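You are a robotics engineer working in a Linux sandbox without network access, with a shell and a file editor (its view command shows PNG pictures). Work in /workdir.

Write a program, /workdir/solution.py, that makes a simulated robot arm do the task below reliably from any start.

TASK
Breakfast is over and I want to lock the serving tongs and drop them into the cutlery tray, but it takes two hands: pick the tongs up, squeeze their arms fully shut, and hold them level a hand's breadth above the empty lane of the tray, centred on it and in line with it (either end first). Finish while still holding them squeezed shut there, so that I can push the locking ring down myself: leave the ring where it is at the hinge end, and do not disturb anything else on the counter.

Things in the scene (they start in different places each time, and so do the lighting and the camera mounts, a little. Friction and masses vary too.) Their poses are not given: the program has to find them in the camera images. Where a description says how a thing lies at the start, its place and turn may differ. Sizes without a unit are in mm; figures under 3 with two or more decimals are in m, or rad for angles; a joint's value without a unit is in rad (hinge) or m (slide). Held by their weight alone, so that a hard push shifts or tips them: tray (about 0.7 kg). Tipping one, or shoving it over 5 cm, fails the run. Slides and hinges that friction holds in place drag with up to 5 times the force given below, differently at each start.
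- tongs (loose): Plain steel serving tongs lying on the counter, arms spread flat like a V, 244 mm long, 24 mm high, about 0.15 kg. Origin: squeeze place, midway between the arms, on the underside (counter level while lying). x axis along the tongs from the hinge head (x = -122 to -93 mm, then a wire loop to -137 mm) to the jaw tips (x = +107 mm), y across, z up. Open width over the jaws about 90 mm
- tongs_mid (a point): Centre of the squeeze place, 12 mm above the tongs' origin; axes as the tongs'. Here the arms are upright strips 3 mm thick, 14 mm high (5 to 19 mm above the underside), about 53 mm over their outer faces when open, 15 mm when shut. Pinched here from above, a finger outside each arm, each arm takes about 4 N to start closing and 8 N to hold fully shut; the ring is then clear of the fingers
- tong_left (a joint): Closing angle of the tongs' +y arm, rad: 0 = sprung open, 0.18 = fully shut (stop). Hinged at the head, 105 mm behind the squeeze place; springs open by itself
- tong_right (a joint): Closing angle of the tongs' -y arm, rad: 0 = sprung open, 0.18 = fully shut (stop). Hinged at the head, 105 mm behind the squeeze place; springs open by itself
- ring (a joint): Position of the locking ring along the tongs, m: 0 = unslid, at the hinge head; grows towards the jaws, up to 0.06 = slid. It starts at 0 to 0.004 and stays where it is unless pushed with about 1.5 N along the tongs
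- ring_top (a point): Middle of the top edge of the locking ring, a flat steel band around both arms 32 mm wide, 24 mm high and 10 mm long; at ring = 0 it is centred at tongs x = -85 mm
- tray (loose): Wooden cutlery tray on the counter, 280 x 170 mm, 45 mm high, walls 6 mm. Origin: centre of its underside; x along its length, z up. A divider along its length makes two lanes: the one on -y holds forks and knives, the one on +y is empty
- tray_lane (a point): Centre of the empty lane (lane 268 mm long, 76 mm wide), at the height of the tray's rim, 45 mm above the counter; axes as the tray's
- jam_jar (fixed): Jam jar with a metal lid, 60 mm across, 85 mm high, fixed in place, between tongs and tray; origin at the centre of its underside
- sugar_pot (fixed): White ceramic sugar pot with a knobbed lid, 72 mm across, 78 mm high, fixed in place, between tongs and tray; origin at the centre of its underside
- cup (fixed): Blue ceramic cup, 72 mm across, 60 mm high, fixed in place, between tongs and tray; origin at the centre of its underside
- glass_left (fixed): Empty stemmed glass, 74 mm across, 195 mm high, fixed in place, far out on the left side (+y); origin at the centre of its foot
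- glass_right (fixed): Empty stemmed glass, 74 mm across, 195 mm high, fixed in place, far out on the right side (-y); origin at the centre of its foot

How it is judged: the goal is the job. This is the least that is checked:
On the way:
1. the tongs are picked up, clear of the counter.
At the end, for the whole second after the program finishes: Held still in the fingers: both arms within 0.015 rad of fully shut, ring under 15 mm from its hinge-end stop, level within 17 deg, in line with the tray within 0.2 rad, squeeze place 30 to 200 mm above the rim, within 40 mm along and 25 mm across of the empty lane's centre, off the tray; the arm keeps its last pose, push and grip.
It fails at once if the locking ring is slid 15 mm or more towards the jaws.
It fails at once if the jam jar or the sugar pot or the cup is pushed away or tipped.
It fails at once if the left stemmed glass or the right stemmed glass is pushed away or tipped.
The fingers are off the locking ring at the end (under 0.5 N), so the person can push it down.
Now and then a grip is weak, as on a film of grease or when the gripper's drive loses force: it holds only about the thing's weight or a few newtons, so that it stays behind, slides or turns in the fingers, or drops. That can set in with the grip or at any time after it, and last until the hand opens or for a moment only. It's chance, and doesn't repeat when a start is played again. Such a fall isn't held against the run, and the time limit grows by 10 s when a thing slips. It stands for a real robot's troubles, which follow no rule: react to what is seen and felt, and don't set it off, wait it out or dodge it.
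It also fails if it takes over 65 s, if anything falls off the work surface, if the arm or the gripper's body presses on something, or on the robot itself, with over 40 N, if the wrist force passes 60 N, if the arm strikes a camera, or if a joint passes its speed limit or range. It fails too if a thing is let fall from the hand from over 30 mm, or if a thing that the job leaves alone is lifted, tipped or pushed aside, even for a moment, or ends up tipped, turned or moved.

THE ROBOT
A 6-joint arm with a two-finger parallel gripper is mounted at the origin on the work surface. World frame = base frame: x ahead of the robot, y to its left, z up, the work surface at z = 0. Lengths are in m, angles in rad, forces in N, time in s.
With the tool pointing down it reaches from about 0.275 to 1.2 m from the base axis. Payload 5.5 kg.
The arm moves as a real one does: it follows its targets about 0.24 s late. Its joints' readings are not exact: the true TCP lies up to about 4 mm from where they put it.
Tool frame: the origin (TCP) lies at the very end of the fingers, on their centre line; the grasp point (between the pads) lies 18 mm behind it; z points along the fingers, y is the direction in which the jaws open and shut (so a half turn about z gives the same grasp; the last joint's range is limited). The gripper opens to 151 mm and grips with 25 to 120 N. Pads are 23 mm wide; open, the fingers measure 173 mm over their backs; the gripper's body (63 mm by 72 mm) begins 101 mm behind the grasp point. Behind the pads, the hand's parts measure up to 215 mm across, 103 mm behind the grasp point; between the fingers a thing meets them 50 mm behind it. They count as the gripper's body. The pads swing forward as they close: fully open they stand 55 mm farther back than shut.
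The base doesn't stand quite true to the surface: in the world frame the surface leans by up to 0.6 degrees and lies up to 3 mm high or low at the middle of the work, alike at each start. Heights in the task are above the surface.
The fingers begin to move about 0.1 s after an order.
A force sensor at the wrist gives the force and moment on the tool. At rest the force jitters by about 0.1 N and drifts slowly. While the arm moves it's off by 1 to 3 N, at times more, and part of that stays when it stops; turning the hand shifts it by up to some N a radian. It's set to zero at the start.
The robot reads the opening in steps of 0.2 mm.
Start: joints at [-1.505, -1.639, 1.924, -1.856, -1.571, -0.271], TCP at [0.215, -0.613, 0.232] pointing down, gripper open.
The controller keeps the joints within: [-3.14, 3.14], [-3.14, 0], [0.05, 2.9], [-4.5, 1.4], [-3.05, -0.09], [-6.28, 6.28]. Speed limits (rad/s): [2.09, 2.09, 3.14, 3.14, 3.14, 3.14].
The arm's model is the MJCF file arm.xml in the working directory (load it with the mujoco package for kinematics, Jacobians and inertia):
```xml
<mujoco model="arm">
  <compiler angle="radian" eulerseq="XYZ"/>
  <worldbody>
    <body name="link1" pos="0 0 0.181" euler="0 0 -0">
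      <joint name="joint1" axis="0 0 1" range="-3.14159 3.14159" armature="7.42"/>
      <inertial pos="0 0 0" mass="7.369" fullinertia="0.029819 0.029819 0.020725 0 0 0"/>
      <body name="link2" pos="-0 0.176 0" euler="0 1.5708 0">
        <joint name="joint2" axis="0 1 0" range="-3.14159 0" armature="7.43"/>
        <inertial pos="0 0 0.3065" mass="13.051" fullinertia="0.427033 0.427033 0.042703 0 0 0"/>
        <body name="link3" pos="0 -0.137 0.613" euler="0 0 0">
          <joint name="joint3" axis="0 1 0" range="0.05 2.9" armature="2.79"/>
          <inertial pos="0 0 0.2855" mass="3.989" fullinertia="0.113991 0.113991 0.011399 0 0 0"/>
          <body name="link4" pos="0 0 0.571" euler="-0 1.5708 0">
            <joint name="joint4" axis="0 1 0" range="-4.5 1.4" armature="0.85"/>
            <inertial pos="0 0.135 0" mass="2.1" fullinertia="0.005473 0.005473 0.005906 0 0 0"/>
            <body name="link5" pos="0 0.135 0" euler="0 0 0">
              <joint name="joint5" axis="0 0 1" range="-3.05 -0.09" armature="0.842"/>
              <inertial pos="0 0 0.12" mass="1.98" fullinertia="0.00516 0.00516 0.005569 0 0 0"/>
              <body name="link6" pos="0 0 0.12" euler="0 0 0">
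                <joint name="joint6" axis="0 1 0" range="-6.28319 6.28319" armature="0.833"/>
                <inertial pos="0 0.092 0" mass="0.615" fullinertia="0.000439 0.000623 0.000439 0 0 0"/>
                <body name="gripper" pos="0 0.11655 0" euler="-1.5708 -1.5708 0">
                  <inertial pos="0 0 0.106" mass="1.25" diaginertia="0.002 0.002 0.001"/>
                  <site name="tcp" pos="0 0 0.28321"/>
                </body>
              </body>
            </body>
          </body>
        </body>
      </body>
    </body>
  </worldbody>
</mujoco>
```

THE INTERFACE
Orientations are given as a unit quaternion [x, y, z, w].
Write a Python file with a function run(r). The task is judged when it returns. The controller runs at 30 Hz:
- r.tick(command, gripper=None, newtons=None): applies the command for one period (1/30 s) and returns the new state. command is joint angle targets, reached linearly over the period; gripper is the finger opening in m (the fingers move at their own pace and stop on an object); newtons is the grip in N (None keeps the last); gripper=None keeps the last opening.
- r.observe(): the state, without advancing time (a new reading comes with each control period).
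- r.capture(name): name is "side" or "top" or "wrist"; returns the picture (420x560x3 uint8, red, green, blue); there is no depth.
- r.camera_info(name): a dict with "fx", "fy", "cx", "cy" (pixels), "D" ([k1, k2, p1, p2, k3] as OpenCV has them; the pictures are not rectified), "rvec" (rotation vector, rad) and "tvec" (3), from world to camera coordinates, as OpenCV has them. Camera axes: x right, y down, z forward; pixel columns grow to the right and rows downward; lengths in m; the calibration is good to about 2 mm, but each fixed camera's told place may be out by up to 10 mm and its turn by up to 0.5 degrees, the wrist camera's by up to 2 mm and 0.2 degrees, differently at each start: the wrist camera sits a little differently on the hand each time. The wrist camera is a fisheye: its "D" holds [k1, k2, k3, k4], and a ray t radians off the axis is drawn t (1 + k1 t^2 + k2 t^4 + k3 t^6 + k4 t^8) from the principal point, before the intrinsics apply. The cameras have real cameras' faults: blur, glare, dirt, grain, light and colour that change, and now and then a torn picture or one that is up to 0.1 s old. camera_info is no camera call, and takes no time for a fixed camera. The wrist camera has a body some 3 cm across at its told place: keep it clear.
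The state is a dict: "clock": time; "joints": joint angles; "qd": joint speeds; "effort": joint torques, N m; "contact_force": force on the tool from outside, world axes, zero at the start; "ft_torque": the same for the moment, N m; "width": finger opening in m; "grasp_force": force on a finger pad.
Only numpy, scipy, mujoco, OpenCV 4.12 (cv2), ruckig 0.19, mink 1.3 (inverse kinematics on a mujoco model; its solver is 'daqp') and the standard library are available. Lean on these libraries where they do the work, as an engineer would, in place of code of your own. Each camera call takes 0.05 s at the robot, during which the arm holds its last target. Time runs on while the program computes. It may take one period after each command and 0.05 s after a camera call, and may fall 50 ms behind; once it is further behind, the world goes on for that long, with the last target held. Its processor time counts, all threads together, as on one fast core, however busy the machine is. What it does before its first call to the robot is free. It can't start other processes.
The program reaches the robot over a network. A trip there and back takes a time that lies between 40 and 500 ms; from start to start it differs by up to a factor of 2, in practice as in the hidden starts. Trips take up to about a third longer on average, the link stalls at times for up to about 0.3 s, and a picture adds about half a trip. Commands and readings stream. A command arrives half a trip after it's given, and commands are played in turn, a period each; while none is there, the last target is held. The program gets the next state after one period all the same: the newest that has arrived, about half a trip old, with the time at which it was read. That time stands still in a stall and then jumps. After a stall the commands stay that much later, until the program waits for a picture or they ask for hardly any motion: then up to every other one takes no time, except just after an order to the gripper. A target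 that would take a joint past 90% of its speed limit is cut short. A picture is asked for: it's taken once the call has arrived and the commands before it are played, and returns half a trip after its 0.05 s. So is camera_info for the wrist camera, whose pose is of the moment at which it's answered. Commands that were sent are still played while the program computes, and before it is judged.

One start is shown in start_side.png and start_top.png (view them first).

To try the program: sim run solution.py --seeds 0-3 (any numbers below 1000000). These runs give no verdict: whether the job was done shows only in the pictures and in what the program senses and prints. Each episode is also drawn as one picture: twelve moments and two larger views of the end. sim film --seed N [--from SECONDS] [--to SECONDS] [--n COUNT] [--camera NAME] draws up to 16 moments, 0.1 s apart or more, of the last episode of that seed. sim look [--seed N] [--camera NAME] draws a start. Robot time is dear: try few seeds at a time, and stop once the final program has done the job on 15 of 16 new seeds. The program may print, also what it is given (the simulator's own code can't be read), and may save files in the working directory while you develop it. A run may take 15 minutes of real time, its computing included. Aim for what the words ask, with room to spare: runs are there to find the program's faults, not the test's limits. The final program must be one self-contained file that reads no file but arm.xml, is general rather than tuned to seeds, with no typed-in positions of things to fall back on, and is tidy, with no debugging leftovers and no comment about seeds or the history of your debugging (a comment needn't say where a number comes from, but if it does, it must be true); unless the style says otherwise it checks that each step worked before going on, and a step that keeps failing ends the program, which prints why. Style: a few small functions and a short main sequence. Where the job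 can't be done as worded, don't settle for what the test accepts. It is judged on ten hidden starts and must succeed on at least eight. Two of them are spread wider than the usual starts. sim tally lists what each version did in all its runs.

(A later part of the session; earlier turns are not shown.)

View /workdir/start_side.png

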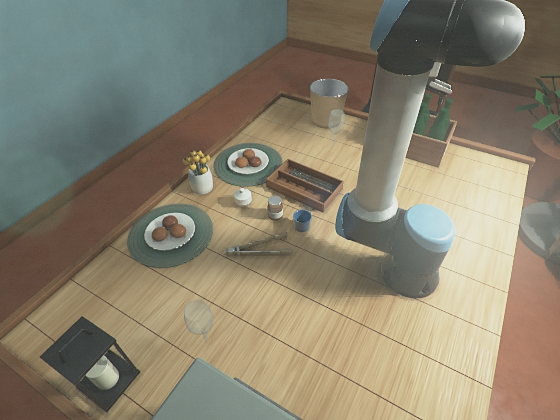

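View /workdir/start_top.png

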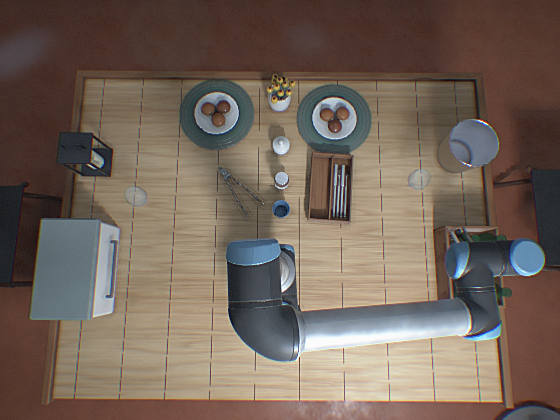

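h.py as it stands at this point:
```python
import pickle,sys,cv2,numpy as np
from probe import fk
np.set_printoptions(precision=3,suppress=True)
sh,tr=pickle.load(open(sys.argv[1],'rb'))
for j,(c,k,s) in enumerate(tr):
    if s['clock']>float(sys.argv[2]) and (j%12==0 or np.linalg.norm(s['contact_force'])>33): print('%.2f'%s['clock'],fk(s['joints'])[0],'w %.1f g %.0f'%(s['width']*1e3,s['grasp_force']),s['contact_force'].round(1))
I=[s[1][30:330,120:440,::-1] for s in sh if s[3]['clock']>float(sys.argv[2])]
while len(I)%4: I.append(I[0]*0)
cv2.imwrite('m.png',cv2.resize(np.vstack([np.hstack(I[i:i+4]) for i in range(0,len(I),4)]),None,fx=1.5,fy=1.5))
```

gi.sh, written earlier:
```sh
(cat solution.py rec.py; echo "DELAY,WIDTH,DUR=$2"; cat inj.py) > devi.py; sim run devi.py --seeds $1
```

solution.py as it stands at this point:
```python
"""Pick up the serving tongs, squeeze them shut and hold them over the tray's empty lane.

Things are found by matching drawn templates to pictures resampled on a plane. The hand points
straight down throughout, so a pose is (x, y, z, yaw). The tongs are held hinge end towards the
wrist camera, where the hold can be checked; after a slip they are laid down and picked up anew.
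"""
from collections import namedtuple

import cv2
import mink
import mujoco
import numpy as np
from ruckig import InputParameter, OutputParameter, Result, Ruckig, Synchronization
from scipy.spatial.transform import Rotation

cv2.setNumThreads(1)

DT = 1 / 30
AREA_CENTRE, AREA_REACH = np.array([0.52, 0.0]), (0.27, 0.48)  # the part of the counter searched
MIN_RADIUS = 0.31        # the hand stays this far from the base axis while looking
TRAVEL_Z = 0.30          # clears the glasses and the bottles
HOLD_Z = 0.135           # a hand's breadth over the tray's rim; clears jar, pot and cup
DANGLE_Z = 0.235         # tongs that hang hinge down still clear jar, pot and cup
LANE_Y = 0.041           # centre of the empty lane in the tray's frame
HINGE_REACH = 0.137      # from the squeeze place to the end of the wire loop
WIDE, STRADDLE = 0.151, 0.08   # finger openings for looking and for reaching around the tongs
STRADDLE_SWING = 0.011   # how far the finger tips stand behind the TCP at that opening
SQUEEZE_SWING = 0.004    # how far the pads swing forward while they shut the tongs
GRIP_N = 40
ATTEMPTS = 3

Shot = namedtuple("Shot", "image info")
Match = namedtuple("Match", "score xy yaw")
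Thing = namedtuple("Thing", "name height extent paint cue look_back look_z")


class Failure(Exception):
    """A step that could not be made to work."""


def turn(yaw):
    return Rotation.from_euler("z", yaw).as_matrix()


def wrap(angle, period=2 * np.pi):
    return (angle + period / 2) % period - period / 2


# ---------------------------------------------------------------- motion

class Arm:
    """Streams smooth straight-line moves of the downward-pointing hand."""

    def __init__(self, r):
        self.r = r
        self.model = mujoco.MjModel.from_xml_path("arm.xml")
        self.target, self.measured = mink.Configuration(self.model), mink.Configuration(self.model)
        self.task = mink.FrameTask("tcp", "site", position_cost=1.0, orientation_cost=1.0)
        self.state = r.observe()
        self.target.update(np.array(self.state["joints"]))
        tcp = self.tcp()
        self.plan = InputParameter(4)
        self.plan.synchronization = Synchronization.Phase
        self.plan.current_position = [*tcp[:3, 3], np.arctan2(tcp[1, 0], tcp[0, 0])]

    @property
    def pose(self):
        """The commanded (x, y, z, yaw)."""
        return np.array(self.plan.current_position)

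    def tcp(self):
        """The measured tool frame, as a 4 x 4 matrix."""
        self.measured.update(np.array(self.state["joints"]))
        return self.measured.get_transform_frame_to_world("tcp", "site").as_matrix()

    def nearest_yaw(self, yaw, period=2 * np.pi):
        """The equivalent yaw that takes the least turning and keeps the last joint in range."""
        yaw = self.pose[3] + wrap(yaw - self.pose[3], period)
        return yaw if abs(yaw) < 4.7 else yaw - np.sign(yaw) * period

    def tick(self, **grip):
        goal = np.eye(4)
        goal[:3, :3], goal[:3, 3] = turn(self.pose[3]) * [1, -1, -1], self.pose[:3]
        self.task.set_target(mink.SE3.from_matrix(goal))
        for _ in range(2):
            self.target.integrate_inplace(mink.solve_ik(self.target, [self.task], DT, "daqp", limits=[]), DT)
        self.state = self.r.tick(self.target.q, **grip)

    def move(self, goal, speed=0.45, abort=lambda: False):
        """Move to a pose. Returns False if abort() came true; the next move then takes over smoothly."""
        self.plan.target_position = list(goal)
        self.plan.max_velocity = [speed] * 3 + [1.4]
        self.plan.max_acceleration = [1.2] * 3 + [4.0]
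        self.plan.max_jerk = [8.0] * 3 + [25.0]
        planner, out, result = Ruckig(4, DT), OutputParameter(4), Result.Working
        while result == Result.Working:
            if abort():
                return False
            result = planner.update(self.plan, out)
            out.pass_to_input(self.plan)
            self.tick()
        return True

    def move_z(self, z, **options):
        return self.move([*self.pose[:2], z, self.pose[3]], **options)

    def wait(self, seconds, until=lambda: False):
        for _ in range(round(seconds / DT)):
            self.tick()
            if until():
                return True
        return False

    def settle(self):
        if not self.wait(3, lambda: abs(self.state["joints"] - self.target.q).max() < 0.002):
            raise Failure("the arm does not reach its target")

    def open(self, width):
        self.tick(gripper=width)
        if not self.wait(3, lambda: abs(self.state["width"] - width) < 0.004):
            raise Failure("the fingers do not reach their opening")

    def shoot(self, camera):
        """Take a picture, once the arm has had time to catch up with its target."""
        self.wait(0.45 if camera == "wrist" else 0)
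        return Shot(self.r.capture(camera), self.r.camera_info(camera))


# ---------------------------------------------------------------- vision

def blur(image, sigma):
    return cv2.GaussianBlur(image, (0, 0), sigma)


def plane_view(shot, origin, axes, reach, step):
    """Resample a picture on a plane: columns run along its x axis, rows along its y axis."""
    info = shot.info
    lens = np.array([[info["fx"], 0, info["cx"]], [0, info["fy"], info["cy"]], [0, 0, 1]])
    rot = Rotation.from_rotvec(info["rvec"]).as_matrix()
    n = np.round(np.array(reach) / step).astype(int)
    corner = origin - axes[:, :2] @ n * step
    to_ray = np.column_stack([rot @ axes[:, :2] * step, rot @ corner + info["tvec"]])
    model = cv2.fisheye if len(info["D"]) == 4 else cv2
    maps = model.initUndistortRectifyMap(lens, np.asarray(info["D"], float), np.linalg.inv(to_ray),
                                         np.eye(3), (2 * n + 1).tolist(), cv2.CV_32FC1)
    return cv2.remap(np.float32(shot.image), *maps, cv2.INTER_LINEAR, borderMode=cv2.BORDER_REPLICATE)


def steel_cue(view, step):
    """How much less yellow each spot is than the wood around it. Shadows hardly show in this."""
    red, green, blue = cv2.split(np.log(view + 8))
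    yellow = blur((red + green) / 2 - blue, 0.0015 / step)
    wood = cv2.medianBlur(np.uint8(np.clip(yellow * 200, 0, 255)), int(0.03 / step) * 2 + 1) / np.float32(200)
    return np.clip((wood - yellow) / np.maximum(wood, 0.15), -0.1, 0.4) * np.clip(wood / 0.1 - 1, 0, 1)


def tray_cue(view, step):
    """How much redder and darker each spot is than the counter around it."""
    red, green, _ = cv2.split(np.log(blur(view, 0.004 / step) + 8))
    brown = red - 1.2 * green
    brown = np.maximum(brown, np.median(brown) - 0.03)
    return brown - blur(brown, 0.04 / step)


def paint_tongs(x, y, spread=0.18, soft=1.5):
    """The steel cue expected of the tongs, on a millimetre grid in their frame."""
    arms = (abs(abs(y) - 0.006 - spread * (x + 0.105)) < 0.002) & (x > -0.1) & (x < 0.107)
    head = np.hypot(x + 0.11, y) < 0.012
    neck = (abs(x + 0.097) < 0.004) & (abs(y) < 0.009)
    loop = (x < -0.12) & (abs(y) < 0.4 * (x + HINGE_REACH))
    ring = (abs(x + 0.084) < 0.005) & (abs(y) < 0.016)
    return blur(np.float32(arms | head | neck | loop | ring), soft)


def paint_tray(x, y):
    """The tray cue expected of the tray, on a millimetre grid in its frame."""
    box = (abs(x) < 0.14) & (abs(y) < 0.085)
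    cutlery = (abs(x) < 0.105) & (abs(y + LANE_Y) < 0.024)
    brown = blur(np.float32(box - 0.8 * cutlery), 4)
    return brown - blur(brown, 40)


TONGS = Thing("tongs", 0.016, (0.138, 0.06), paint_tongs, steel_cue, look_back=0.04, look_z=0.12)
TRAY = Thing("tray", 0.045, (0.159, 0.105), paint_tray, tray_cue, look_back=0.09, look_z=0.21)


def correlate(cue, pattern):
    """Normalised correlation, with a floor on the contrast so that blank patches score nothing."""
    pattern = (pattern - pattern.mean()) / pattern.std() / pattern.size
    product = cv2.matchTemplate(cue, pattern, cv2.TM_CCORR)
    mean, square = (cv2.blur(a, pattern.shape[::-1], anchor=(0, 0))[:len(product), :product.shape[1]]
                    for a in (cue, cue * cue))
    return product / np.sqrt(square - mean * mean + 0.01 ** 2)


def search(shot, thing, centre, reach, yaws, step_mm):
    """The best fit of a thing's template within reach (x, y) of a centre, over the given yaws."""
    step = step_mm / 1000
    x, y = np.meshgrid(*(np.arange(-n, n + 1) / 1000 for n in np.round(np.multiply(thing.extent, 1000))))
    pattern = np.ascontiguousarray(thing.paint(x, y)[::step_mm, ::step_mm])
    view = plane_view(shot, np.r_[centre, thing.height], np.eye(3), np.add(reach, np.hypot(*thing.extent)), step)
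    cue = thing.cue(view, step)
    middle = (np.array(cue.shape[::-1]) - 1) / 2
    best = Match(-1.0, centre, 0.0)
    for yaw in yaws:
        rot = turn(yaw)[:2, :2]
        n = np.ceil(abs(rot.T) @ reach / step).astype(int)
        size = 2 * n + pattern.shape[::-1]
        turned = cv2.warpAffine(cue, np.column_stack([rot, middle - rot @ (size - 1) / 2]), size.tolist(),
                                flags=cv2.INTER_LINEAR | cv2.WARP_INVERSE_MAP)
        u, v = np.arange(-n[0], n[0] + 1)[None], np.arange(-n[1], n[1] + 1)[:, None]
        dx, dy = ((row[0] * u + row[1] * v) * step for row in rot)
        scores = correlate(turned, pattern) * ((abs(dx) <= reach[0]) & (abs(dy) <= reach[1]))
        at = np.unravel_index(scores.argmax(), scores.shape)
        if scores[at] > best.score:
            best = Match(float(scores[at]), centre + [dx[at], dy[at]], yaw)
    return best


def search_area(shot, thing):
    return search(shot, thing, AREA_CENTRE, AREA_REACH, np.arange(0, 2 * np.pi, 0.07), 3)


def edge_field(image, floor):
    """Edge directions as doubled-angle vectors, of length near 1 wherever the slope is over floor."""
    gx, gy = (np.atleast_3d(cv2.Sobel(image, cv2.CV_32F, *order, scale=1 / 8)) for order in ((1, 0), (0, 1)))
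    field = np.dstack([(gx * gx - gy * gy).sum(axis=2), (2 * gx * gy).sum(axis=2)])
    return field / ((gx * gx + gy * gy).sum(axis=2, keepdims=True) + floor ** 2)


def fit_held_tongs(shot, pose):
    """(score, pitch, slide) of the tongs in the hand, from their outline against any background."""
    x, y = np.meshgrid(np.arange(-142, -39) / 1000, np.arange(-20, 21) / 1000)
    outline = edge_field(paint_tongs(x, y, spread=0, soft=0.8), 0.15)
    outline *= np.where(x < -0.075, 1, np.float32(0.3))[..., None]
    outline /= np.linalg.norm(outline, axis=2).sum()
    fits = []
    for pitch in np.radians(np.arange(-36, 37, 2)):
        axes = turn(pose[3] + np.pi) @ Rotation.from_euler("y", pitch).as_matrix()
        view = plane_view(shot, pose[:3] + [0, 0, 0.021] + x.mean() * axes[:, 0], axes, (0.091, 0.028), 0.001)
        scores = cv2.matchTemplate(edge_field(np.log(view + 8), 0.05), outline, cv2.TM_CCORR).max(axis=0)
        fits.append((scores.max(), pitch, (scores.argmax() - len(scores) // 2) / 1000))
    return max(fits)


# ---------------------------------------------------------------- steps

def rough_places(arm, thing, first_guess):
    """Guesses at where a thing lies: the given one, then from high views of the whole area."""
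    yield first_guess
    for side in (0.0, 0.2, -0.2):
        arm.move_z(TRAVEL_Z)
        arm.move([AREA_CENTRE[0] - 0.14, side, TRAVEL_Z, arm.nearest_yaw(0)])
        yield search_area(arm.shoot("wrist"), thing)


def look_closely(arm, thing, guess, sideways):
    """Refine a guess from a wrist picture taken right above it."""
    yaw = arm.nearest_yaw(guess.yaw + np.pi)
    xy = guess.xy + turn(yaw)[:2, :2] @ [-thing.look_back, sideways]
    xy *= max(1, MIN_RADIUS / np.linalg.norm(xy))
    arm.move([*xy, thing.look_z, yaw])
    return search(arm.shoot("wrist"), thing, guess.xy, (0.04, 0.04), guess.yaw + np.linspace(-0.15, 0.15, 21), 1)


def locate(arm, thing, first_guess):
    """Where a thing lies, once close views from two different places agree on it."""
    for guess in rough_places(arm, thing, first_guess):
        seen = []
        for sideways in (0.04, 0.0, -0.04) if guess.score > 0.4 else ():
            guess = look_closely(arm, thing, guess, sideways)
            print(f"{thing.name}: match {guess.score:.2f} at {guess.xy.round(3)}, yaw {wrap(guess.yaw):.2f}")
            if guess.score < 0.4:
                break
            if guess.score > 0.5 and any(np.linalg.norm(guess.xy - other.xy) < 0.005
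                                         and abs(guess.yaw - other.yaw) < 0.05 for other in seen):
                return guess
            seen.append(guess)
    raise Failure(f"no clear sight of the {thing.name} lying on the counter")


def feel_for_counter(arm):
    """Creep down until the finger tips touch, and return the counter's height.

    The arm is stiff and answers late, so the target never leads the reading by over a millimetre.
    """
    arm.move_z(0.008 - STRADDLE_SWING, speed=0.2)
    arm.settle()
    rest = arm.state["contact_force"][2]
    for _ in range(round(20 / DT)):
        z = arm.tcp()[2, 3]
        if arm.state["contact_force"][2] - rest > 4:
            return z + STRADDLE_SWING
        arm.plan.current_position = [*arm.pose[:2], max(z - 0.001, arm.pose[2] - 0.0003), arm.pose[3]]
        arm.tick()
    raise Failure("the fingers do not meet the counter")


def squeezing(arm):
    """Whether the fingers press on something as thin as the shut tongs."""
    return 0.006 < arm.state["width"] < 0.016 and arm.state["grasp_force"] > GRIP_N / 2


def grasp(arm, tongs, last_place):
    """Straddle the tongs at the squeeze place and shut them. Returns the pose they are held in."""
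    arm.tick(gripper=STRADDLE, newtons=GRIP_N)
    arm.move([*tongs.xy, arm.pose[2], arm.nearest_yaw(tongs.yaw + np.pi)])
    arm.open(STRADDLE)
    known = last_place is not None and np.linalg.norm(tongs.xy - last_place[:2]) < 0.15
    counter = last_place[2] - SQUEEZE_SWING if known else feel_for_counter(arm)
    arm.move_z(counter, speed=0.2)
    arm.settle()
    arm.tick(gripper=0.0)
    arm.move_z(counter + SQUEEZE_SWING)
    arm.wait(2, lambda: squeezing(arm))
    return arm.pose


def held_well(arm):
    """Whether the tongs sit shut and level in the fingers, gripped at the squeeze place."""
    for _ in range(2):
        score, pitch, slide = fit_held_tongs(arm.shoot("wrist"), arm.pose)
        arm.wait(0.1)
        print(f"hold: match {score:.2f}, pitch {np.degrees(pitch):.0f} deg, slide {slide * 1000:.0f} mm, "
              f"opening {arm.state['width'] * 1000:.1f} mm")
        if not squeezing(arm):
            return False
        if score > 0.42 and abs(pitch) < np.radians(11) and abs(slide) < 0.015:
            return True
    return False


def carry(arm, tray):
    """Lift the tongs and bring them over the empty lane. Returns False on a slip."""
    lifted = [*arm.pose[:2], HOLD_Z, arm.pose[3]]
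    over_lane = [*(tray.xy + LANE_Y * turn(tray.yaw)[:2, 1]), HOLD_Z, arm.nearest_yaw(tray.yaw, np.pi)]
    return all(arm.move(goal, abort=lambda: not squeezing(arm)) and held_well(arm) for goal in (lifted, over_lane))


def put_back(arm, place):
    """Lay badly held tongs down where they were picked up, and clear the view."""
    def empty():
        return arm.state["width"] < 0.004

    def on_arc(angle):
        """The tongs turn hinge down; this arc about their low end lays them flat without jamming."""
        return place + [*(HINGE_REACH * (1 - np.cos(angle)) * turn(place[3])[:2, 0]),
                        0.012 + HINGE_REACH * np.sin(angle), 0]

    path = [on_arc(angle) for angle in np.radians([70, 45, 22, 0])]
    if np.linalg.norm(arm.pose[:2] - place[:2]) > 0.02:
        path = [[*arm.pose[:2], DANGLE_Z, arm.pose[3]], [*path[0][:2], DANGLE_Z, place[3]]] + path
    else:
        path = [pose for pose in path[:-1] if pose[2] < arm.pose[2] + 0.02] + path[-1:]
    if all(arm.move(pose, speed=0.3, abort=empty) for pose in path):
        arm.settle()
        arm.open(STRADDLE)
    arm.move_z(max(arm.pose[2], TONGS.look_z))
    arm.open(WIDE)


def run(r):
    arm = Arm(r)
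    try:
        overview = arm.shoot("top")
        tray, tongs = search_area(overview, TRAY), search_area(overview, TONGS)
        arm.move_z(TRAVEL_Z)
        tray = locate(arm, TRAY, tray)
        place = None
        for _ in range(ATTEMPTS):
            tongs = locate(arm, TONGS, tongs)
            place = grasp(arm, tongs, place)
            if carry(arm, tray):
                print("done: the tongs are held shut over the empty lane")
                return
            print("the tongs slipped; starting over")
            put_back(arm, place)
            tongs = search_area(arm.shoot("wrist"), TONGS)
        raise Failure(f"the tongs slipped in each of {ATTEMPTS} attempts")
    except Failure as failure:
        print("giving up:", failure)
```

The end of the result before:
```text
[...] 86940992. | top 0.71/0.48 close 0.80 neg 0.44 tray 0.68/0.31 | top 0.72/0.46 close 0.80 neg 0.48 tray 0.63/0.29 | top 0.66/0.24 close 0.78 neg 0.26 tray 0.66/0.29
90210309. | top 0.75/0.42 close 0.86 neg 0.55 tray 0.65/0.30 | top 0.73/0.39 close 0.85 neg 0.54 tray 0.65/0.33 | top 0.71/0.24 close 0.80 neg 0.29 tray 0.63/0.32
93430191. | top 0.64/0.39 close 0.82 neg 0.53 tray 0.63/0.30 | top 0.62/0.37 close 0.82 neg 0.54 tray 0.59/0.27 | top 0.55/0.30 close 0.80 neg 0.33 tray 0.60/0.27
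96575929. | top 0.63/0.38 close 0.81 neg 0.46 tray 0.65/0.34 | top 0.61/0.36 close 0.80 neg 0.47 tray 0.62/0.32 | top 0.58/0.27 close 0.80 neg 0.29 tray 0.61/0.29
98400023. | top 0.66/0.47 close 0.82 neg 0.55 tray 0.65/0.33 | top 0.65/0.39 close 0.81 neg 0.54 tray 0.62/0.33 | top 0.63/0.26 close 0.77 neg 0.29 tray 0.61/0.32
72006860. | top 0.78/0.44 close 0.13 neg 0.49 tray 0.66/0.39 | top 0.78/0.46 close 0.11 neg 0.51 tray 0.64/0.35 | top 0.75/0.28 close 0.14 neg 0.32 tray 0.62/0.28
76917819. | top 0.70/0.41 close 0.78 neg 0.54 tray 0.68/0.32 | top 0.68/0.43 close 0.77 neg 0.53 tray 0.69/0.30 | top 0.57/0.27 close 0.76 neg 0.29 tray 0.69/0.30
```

```bash
cd /workdir; python - <<'E'
s=open('solution.py').read()
def rep(a,b):
    global s
    assert s.count(a)==1,a
    s=s.replace(a,b)
a=s.index("TONGS = Thing"); b=s.index("def correlate"); s=s[:a]+s[b:]
rep('''def search(shot,''','''def correlate_tongs(cue, pattern):
    """Correlation by parts, so that it takes both arms and the head to score well."""
    half, head = len(pattern) // 2, round(0.3 * pattern.shape[1])
    right, left, hinge = (correlate(cue[part], pattern[part]) for part in
                          (np.s_[:-half, head:], np.s_[half:, head:], np.s_[:, :head - pattern.shape[1]]))
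    return (2 * np.minimum(left, right) + np.minimum(hinge, np.maximum(left, right))) / 3


TONGS = Thing("tongs", 0.016, (0.138, 0.06), paint_tongs, steel_cue, correlate_tongs, look_back=0.04, look_z=0.12)
TRAY = Thing("tray", 0.045, (0.159, 0.105), paint_tray, tray_cue, correlate, look_back=0.09, look_z=0.21)


def search(shot,''')
rep("paint cue look_back","paint cue compare look_back")
rep("scores = correlate(turned","scores = thing.compare(turned")
rep('''def search_area(shot, thing):
    return search(shot, thing, AREA_CENTRE, AREA_REACH, np.arange(0, 2 * np.pi, 0.07), 3)''','''def search_area(shots, thing):
    """The best fit of a thing anywhere in the work area, in any of the pictures."""
    yaws = np.arange(0, 2 * np.pi, 0.07)
    return max((search(shot, thing, AREA_CENTRE, AREA_REACH, yaws, 3) for shot in shots), key=lambda fit: fit.score)''')
rep('''def rough_places(arm, thing, first_guess):
    """Guesses at where a thing lies: the given one, then from high views of the whole area."""
    yield first_guess
''','''def rough_places(arm, thing, shots):
    """Guesses at where a thing lies: from the given pictures, then from high views of the whole area."""
    yield search_area(shots, thing)
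''')
rep('yield search_area(arm.shoot("wrist"), thing)','yield search_area([arm.shoot("wrist")], thing)')
rep("def locate(arm, thing, first_guess)","def locate(arm, thing, shots)")
rep("rough_places(arm, thing, first_guess)","rough_places(arm, thing, shots)")
rep("if guess.score > 0.4 else","if guess.score > 0.33 else")
rep("GRIP_N = 40","CLOSE_N, HOLD_N = 25, 40")
rep("GRIP_N / 2","0.7 * CLOSE_N"); rep("newtons=GRIP_N","newtons=CLOSE_N")
rep('''    arm.wait(2, lambda: squeezing(arm))
''','''    arm.wait(2, lambda: squeezing(arm))
    arm.tick(gripper=0.0, newtons=HOLD_N)
''')
rep("arm.state[\"width\"] < 0.016","arm.state[\"width\"] < 0.015")
rep("score > 0.42","score > 0.36")
rep('''def squeezing(arm)''','''def check_clear_of_tray(tongs, tray):
    if (abs((tongs.xy - tray.xy) @ turn(tray.yaw)[:2, :2]) < TRAY.extent).all():
        raise Failure("the tongs lie in or on the tray, where the fingers have no room around them")


def squeezing(arm)''')
a=s.index("        overview = arm.shoot"); b=s.index("        raise Failure(f\"the tongs slipped in")
s=s[:a]+'''        shots, place = [arm.shoot("top")], None
        arm.move_z(TRAVEL_Z)
        tray = locate(arm, TRAY, shots)
        for _ in range(ATTEMPTS):
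            tongs = locate(arm, TONGS, shots)
            check_clear_of_tray(tongs, tray)
            place = grasp(arm, tongs, place)
            if carry(arm, tray):
                print("done: the tongs are held shut over the empty lane")
                return
            print("the tongs slipped; starting over")
            put_back(arm, place)
            shots = [arm.shoot("wrist"), arm.shoot("side")]
'''+s[b:]
open('solution.py','w').write(s)
E
sh gi.sh 25 1.3,0.042,0.6;  sh gi.sh 26 4.3,0.04,0.5
```

```text
seed 25: ran (54.1 s, 2.33 s of it while the program computed)
  peaks (forces smoothed over 0.04 s; joint_speed as a share of its limit): {'wrist_N': 37.48, 'joint_speed': 0.66}
  printed:
    tray: match 0.71 at [0.414 0.148], yaw 0.35
    tray: match 0.70 at [0.414 0.149], yaw 0.35
    tongs: match 0.83 at [ 0.481 -0.327], yaw 2.04
    tongs: match 0.83 at [ 0.481 -0.327], yaw 2.04
    INJECT 25.0167
    hold: match 0.11, pitch 36 deg, slide 40 mm, opening 0.0 mm
    the tongs slipped; starting over
    tongs: match 0.64 at [ 0.433 -0.17 ], yaw 1.88
    tongs: match 0.65 at [ 0.433 -0.173], yaw 1.88
    the tongs slipped; starting over
    giving up: the arm does not reach its target
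    data/inj_85809781.pkl
seed 25 drawn, picture: /workdir/pics/film_26_25.png
1 run
seed 26: ran (50.35 s, 3.91 s of it while the program computed)
  peaks (forces smoothed over 0.04 s; joint_speed as a share of its limit): {'wrist_N': 26.68, 'joint_speed': 0.8}
  printed:
    tray: match 0.63 at [0.413 0.37 ], yaw -0.60
    tray: match 0.53 at [0.417 0.37 ], yaw -0.61
    tongs: match 0.77 at [ 0.475 -0.308], yaw -1.82
    tongs: match 0.78 at [ 0.477 -0.308], yaw -1.83
    hold: match 0.61, pitch -2 deg, slide -3 mm, opening 11.2 mm
    INJECT 27.6833
    the tongs slipped; starting over
    tongs: match 0.29 at [0.615 0.265], yaw 0.68
    giving up: no clear sight of the tongs lying on the counter
    data/inj_79840327.pkl
seed 26 drawn, picture: /workdir/pics/film_27_26.png
1 run
```

```bash
cd /workdir; python h.py data/inj_79840327.pkl 27 | head -14; cp m.png m2.png; python h.py data/inj_85809781.pkl 23 | awk 'NR<14 || NR>32'
```

View /workdir/m.png

View /workdir/m2.png

View /workdir/pics/film_26_25.png

```text
27.18 [ 0.477 -0.303  0.135] w 11.2 g 40 [-0.7 -0.6 -1.6]
27.59 [ 0.474 -0.202  0.136] w 11.2 g 40 [-1.3 -0.9 -0.7]
27.99 [ 0.468 -0.033  0.135] w 11.2 g 40 [-0.1 -0.8 -1.4]
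28.39 [0.459 0.144 0.135] w 40.0 g 5 [-2.6  1.8 -0.9]
28.77 [0.452 0.309 0.141] w 17.6 g 0 [-0.7  2.3 -1.2]
29.19 [0.447 0.379 0.177] w 0.0 g 0 [-0.3  2.  -0.9]
29.57 [0.448 0.312 0.208] w -0.0 g 0 [-0.3 -0.9  0.4]
29.98 [0.447 0.305 0.207] w -0.0 g 0 [-0.9 -1.   0.5]
30.38 [0.447 0.341 0.203] w 0.0 g 0 [-0.4  0.7 -0.5]
30.78 [0.446 0.349 0.201] w 57.0 g 0 [-0.8 -0.2  0.2]
31.19 [0.446 0.35  0.201] w 122.1 g 0 [-1.  -0.3  0.2]
31.59 [0.446 0.35  0.201] w 150.7 g 0 [-0.8 -0.3 -0.3]
34.22 [0.446 0.35  0.201] w 150.7 g 0 [-1.  -0.5 -0.1]
34.60 [0.447 0.35  0.201] w 150.7 g 0 [-1.3 -0.2  0. ]
23.35 [ 0.481 -0.327 -0.007] w 80.0 g 0 [-0.1 -0.2 -0.2]
23.73 [ 0.481 -0.327 -0.001] w 80.0 g 0 [-0.3  0.3  0.4]
24.15 [ 0.481 -0.327  0.   ] w 80.0 g 0 [-0.3  0.3  0.4]
24.52 [ 0.482 -0.328  0.003] w 32.7 g 7 [-0.2  0.9 11.8]
24.93 [ 0.482 -0.328  0.005] w 12.7 g 24 [ 0.5 -1.   7.1]
25.32 [ 0.481 -0.327  0.005] w 11.4 g 40 [-0.3  0.1 -1.5]
25.74 [ 0.482 -0.328  0.064] w 37.6 g 5 [ 0.2  0.6 -2.6]
27.36 [ 0.481 -0.327  0.135] w -0.0 g 0 [-0.5  0.1  0.4]
27.76 [ 0.481 -0.327  0.135] w 0.0 g 0 [-0.4  0.   0.3]
28.17 [ 0.481 -0.327  0.135] w 49.0 g 0 [-0.5  0.2  0.4]
28.55 [ 0.481 -0.327  0.135] w 110.3 g 0 [-0.6  0.2  0.6]
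28.95 [ 0.481 -0.327  0.135] w 150.7 g 0 [-0.3  0.2  0.2]
32.09 [ 0.481 -0.327  0.135] w 150.7 g 0 [-0.5  0.1  0.4]
42.56 [ 0.433 -0.173 -0.006] w 80.0 g 0 [-0.2 -0.1  0.3]
42.97 [ 0.433 -0.173 -0.007] w 80.0 g 0 [-0.7 -0.1  0.6]
43.37 [ 0.433 -0.173 -0.007] w 80.0 g 0 [-0.5  0.1  0.5]
43.77 [ 0.433 -0.173 -0.008] w 80.0 g 0 [-0.1  0.1  0.5]
44.17 [ 0.433 -0.173 -0.009] w 80.0 g 0 [-0.3 -0.1  0.5]
44.55 [ 0.433 -0.173 -0.009] w 80.0 g 0 [-0.5  0.1  0.3]
44.92 [ 0.433 -0.173 -0.01 ] w 80.0 g 0 [-0.3 -0.1  0.3]
45.36 [ 0.433 -0.173 -0.01 ] w 80.0 g 0 [-0.2  0.3  0.3]
45.75 [ 0.433 -0.173 -0.01 ] w 80.0 g 10 [-6.1  7.6 20.2]
45.93 [ 0.433 -0.173 -0.011] w 80.0 g 16 [-9.6 11.7 31.6]
45.95 [ 0.433 -0.173 -0.011] w 80.0 g 16 [-10.1  12.1  32.6]
45.98 [ 0.433 -0.173 -0.011] w 80.0 g 17 [-10.5  12.8  34.4]
46.01 [ 0.433 -0.173 -0.011] w 80.0 g 17 [-11.   12.9  35.1]
46.04 [ 0.433 -0.173 -0.011] w 80.0 g 17 [-10.5  12.6  33.7]
46.16 [ 0.433 -0.173 -0.01 ] w 80.0 g 0 [-0.3  0.1  0. ]
46.57 [ 0.433 -0.173 -0.001] w 80.0 g 0 [-0.   0.5  0.2]
46.97 [ 0.433 -0.173  0.001] w 80.0 g 0 [-0.1 -0.   0.1]
47.35 [ 0.433 -0.173  0.001] w 57.6 g 0 [ 0.3  0.1 -0.5]
47.76 [ 0.433 -0.174  0.005] w 48.8 g 27 [ 3.4 -8.3 -3.8]
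48.17 [ 0.433 -0.174  0.005] w 48.8 g 27 [ 3.7 -8.4 -3.8]
48.57 [ 0.433 -0.174  0.005] w 48.8 g 27 [ 3.5 -8.4 -3.8]
48.97 [ 0.433 -0.174  0.005] w 48.8 g 27 [ 3.7 -8.3 -4. ]
49.33 [ 0.433 -0.174  0.005] w 48.8 g 27 [ 3.5 -8.3 -3.8]
49.76 [ 0.434 -0.175  0.009] w 47.3 g 43 [  5.5 -14.5  -4.4]
50.16 [ 0.434 -0.175  0.017] w 47.3 g 43 [  5.  -14.9  -4.9]
50.57 [ 0.434 -0.175  0.018] w 47.3 g 43 [  5.2 -14.8  -4.8]
50.96 [ 0.434 -0.175  0.018] w 47.3 g 43 [  5.1 -14.9  -5.1]
51.37 [ 0.434 -0.175  0.018] w 47.3 g 43 [  5.2 -14.9  -5.1]
51.77 [ 0.434 -0.175  0.018] w 47.3 g 43 [  5.3 -14.7  -5. ]
52.15 [ 0.434 -0.175  0.018] w 47.3 g 43 [  5.1 -15.   -5.2]
```

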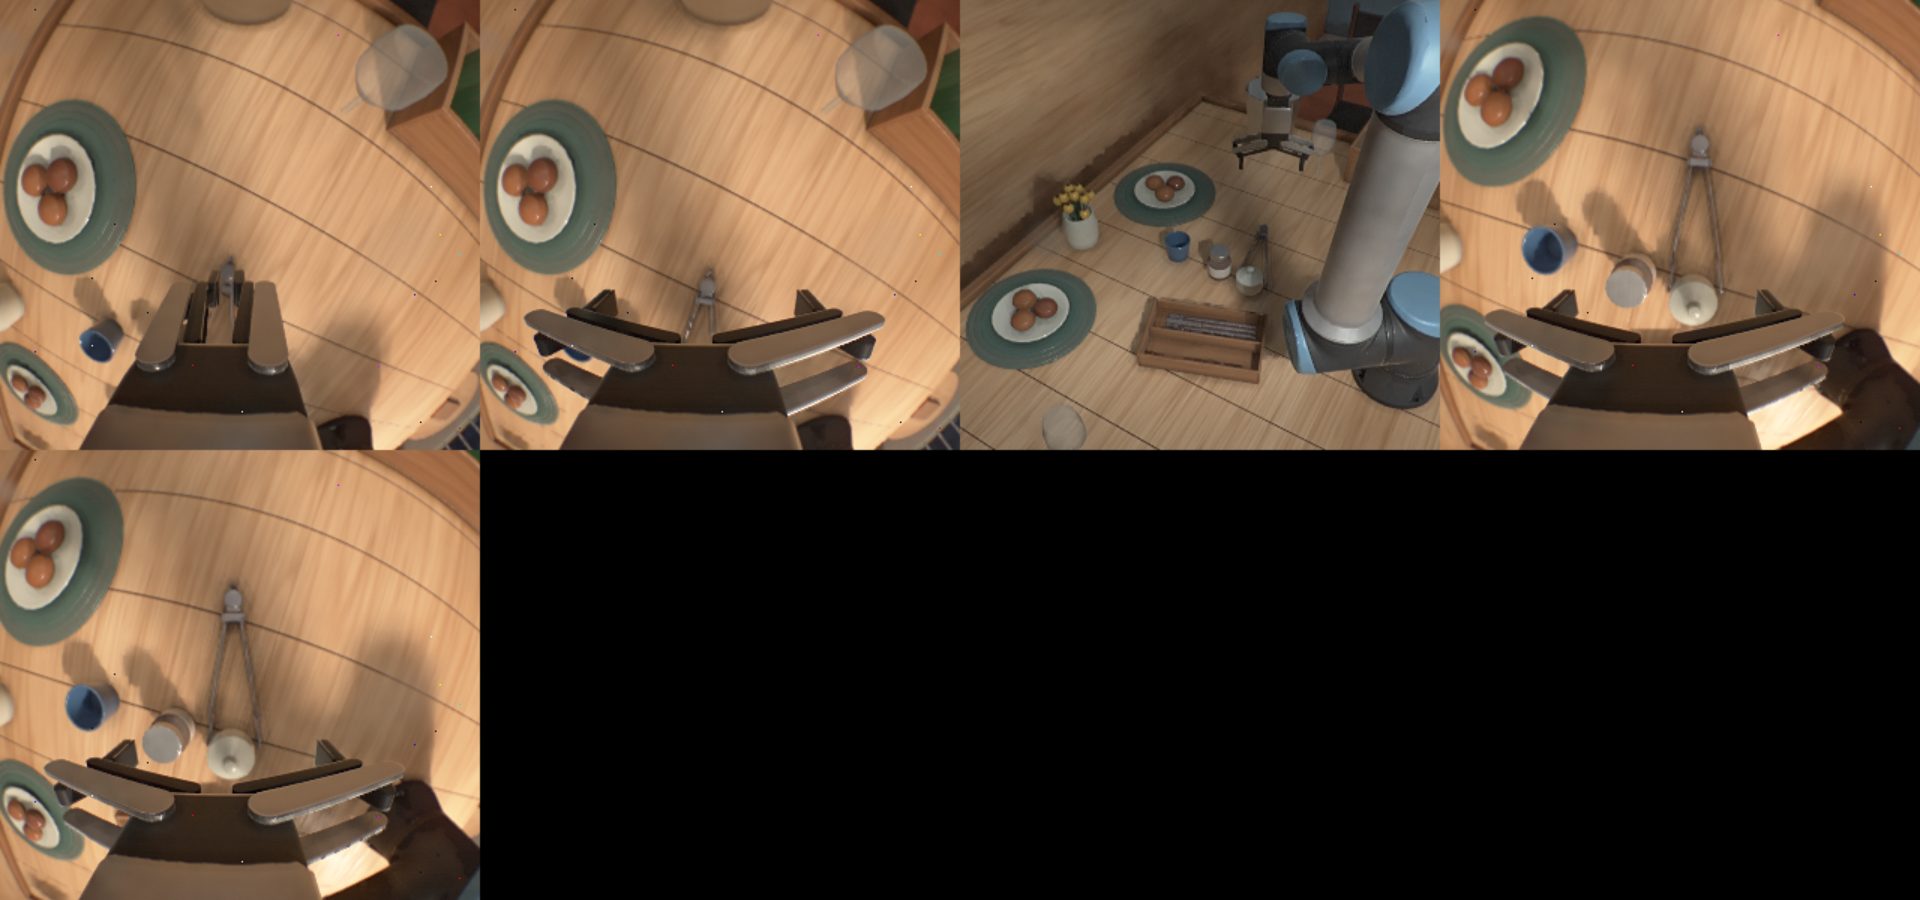

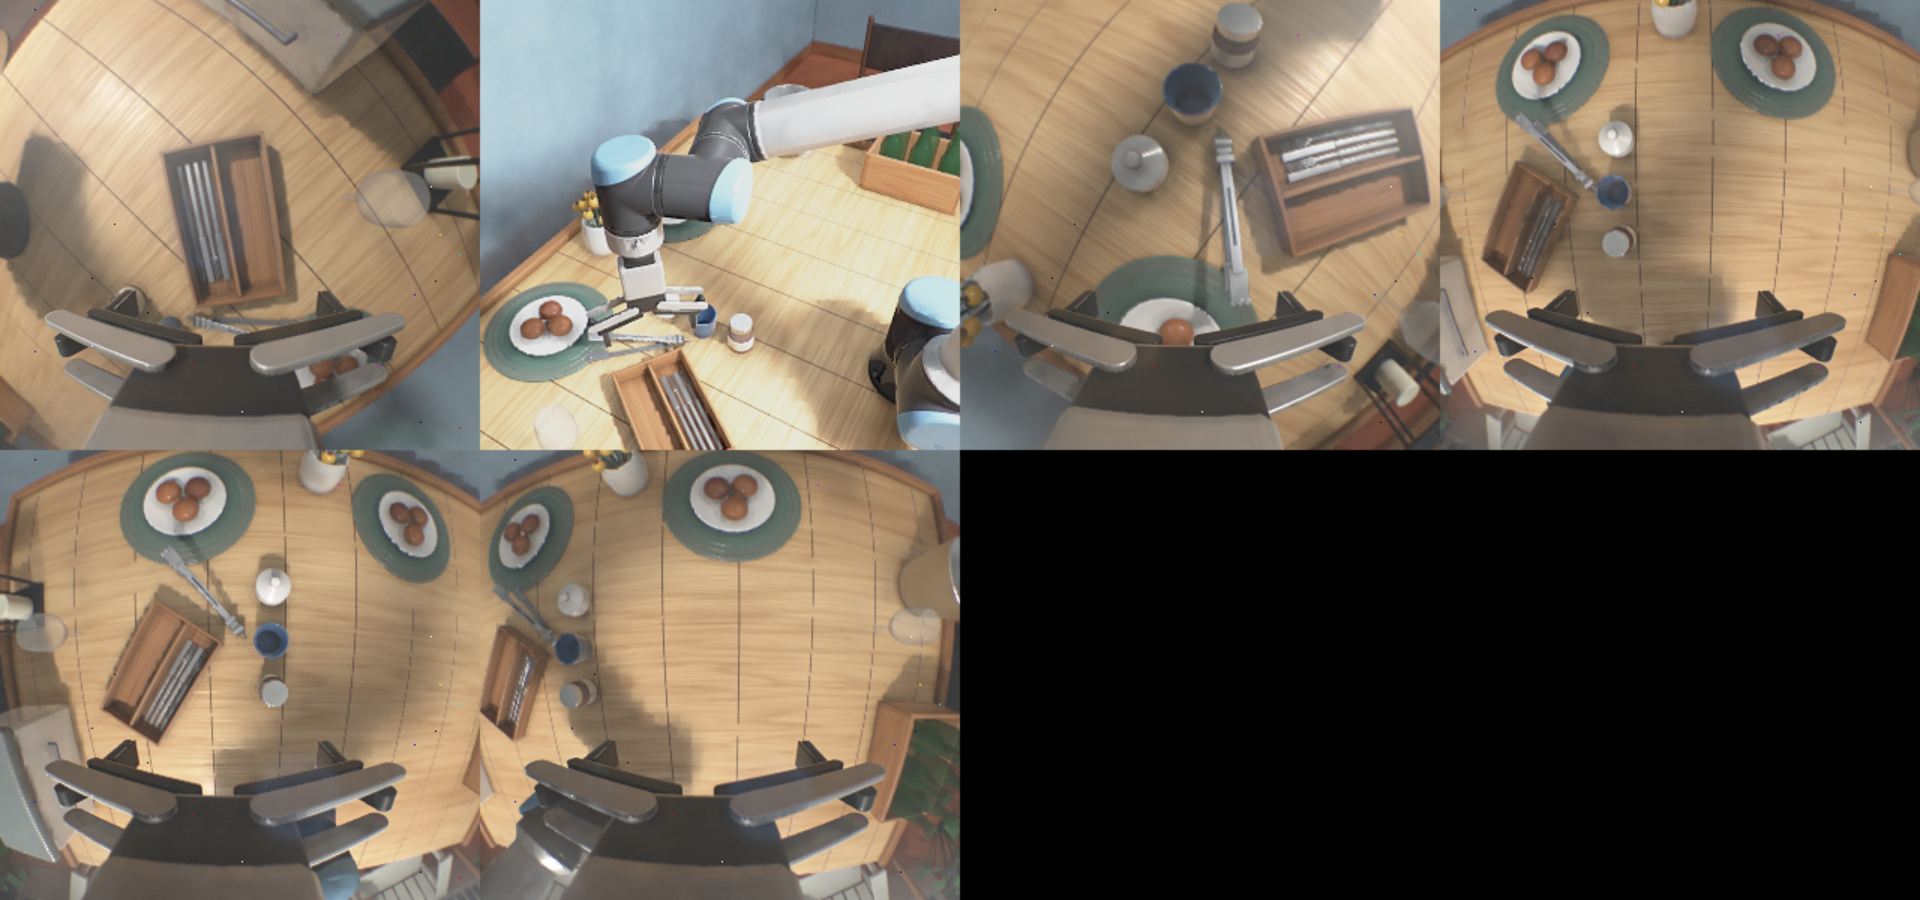

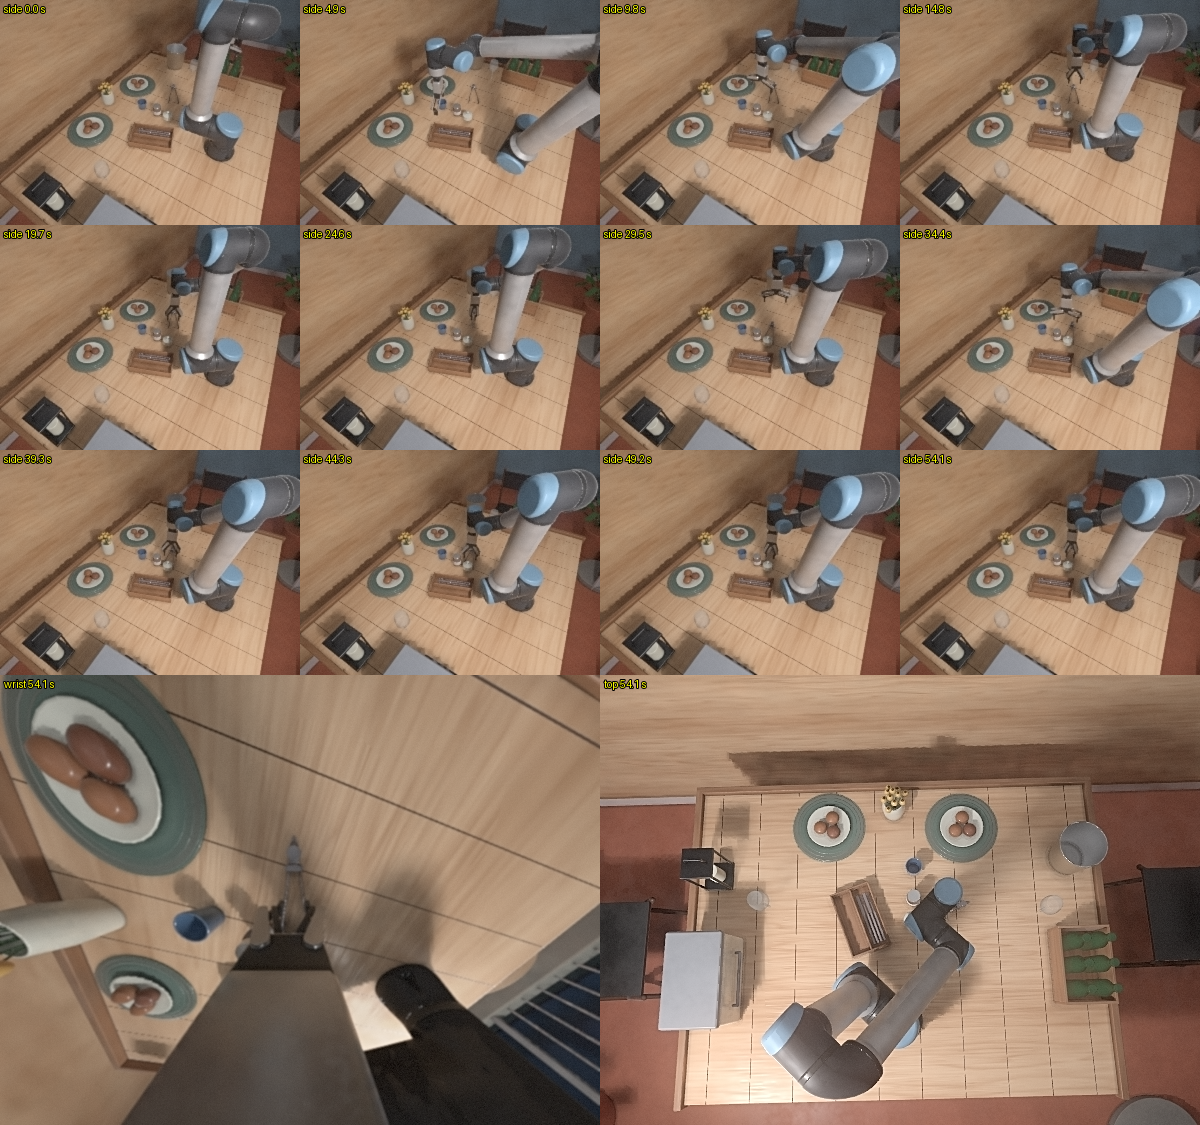

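```bash
cd /workdir; python - <<'E'
s=open('solution.py').read()
def rep(a,b):
    global s
    assert s.count(a)==1,a
    s=s.replace(a,b)
a=s.index("def locate("); b=s.index("def feel_for_counter")
s=s[:a]+'''def confirm(arm, thing, guess):
    """The refined guess, if close views from two different places agree on it; otherwise None."""
    seen = []
    for tries, sideways in enumerate((0.04, 0.0, -0.04), start=1):
        fit = look_closely(arm, thing, guess, sideways)
        print(f"{thing.name}: match {fit.score:.2f} at {fit.xy.round(3)}, yaw {wrap(fit.yaw):.2f}")
        if fit.score > 0.4:
            for other in seen:
                agree = np.linalg.norm(fit.xy - other.xy) < 0.005 and abs(fit.yaw - other.yaw) < 0.05
                if agree and max(fit.score, other.score) > 0.5:
                    return fit
            seen.append(fit)
            guess = fit
        elif tries == 2 and not seen:
            break
    return None


def locate(arm, thing, shots):
    for guess in rough_places(arm, thing, shots):
        if guess.score > 0.33 and (fit := confirm(arm, thing, guess)):
            return fit
    raise Failure(f"no clear sight of the {thing.name} lying flat on the counter")


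'''+s[b:]
rep("last_place[:2]) < 0.15","last_place[:2]) < 0.3")
rep('''    arm.wait(2, lambda: squeezing(arm))
''','''    if not arm.wait(1.5, lambda: squeezing(arm)) and arm.state["grasp_force"] > 0.7 * CLOSE_N:
        draw_back(arm)
''')
rep('''def grasp(''','''def draw_back(arm):
    """Free jaws that have met something: ease the grip, slide the tongs hinge first, and shut again."""
    print("the jaws are blocked; drawing the tongs back")
    arm.tick(gripper=arm.state["width"] + 0.002)
    arm.move(arm.pose + [*0.045 * turn(arm.pose[3])[:2, 0], 0], speed=0.06)
    arm.tick(gripper=0.0)
    if not arm.wait(2, lambda: squeezing(arm)):
        raise Failure("something keeps the tongs from shutting")


def grasp('''.replace("[*0.045 * turn(arm.pose[3])[:2, 0], 0]","np.r_[0.045 * turn(arm.pose[3])[:, 0], 0]"))
rep('''        arm.settle()
        arm.open(STRADDLE)
''','''        arm.wait(0.3)
        arm.open(STRADDLE)
''')
open('solution.py','w').write(s)
E
sh gi.sh 25 1.3,0.042,0.6;  sh gi.sh 27 2.0,0.03,0.2
```

```text
seed 25: ran (56.96 s, 4.11 s of it while the program computed)
  peaks (forces smoothed over 0.04 s; joint_speed as a share of its limit): {'wrist_N': 28.39, 'joint_speed': 0.66}
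  printed:
    tray: match 0.71 at [0.414 0.148], yaw 0.35
    tray: match 0.70 at [0.414 0.149], yaw 0.35
    tongs: match 0.84 at [ 0.481 -0.327], yaw 2.04
    tongs: match 0.83 at [ 0.48  -0.326], yaw 2.04
    INJECT 25.0333
    hold: match 0.15, pitch 36 deg, slide 40 mm, opening 0.0 mm
    the tongs slipped; starting over
    tongs: match 0.16 at [0.662 0.351], yaw 1.34
    tongs: match 0.16 at [0.657 0.334], yaw 1.34
    tongs: match 0.16 at [ 0.359 -0.178], yaw 2.18
    tongs: match 0.17 at [ 0.356 -0.166], yaw 2.17
    giving up: no clear sight of the tongs lying flat on the counter
    data/inj_85809781.pkl
seed 25 drawn, picture: /workdir/pics/film_28_25.png
1 run
seed 27: ran (62.67 s, 4.51 s of it while the program computed)
  peaks (forces smoothed over 0.04 s; joint_speed as a share of its limit): {'wrist_N': 24.59, 'joint_speed': 0.6}
  printed:
    tray: match 0.81 at [ 0.429 -0.247], yaw -0.33
    tray: match 0.78 at [ 0.43  -0.246], yaw -0.33
    tongs: match 0.78 at [0.537 0.295], yaw 2.69
    tongs: match 0.80 at [0.537 0.292], yaw 2.67
    INJECT 22.575
    hold: match 0.58, pitch 2 deg, slide -1 mm, opening 30.1 mm
    the tongs slipped; starting over
    tongs: match 0.09 at [ 0.323 -0.399], yaw 2.96
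    tongs: match 0.07 at [ 0.324 -0.401], yaw 2.96
    tongs: match 0.19 at [0.574 0.364], yaw 2.20
    tongs: match 0.24 at [0.571 0.373], yaw 2.14
    tongs: match 0.09 at [ 0.404 -0.342], yaw -3.14
    tongs: match 0.05 at [ 0.402 -0.343], yaw 3.10
    tongs: match 0.20 at [0.572 0.368], yaw 2.18
    tongs: match 0.24 at [0.57  0.373], yaw 2.13
    giving up: no clear sight of the tongs lying flat on the counter
    data/inj_81384426.pkl
seed 27 drawn, picture: /workdir/pics/film_29_27.png
1 run
```

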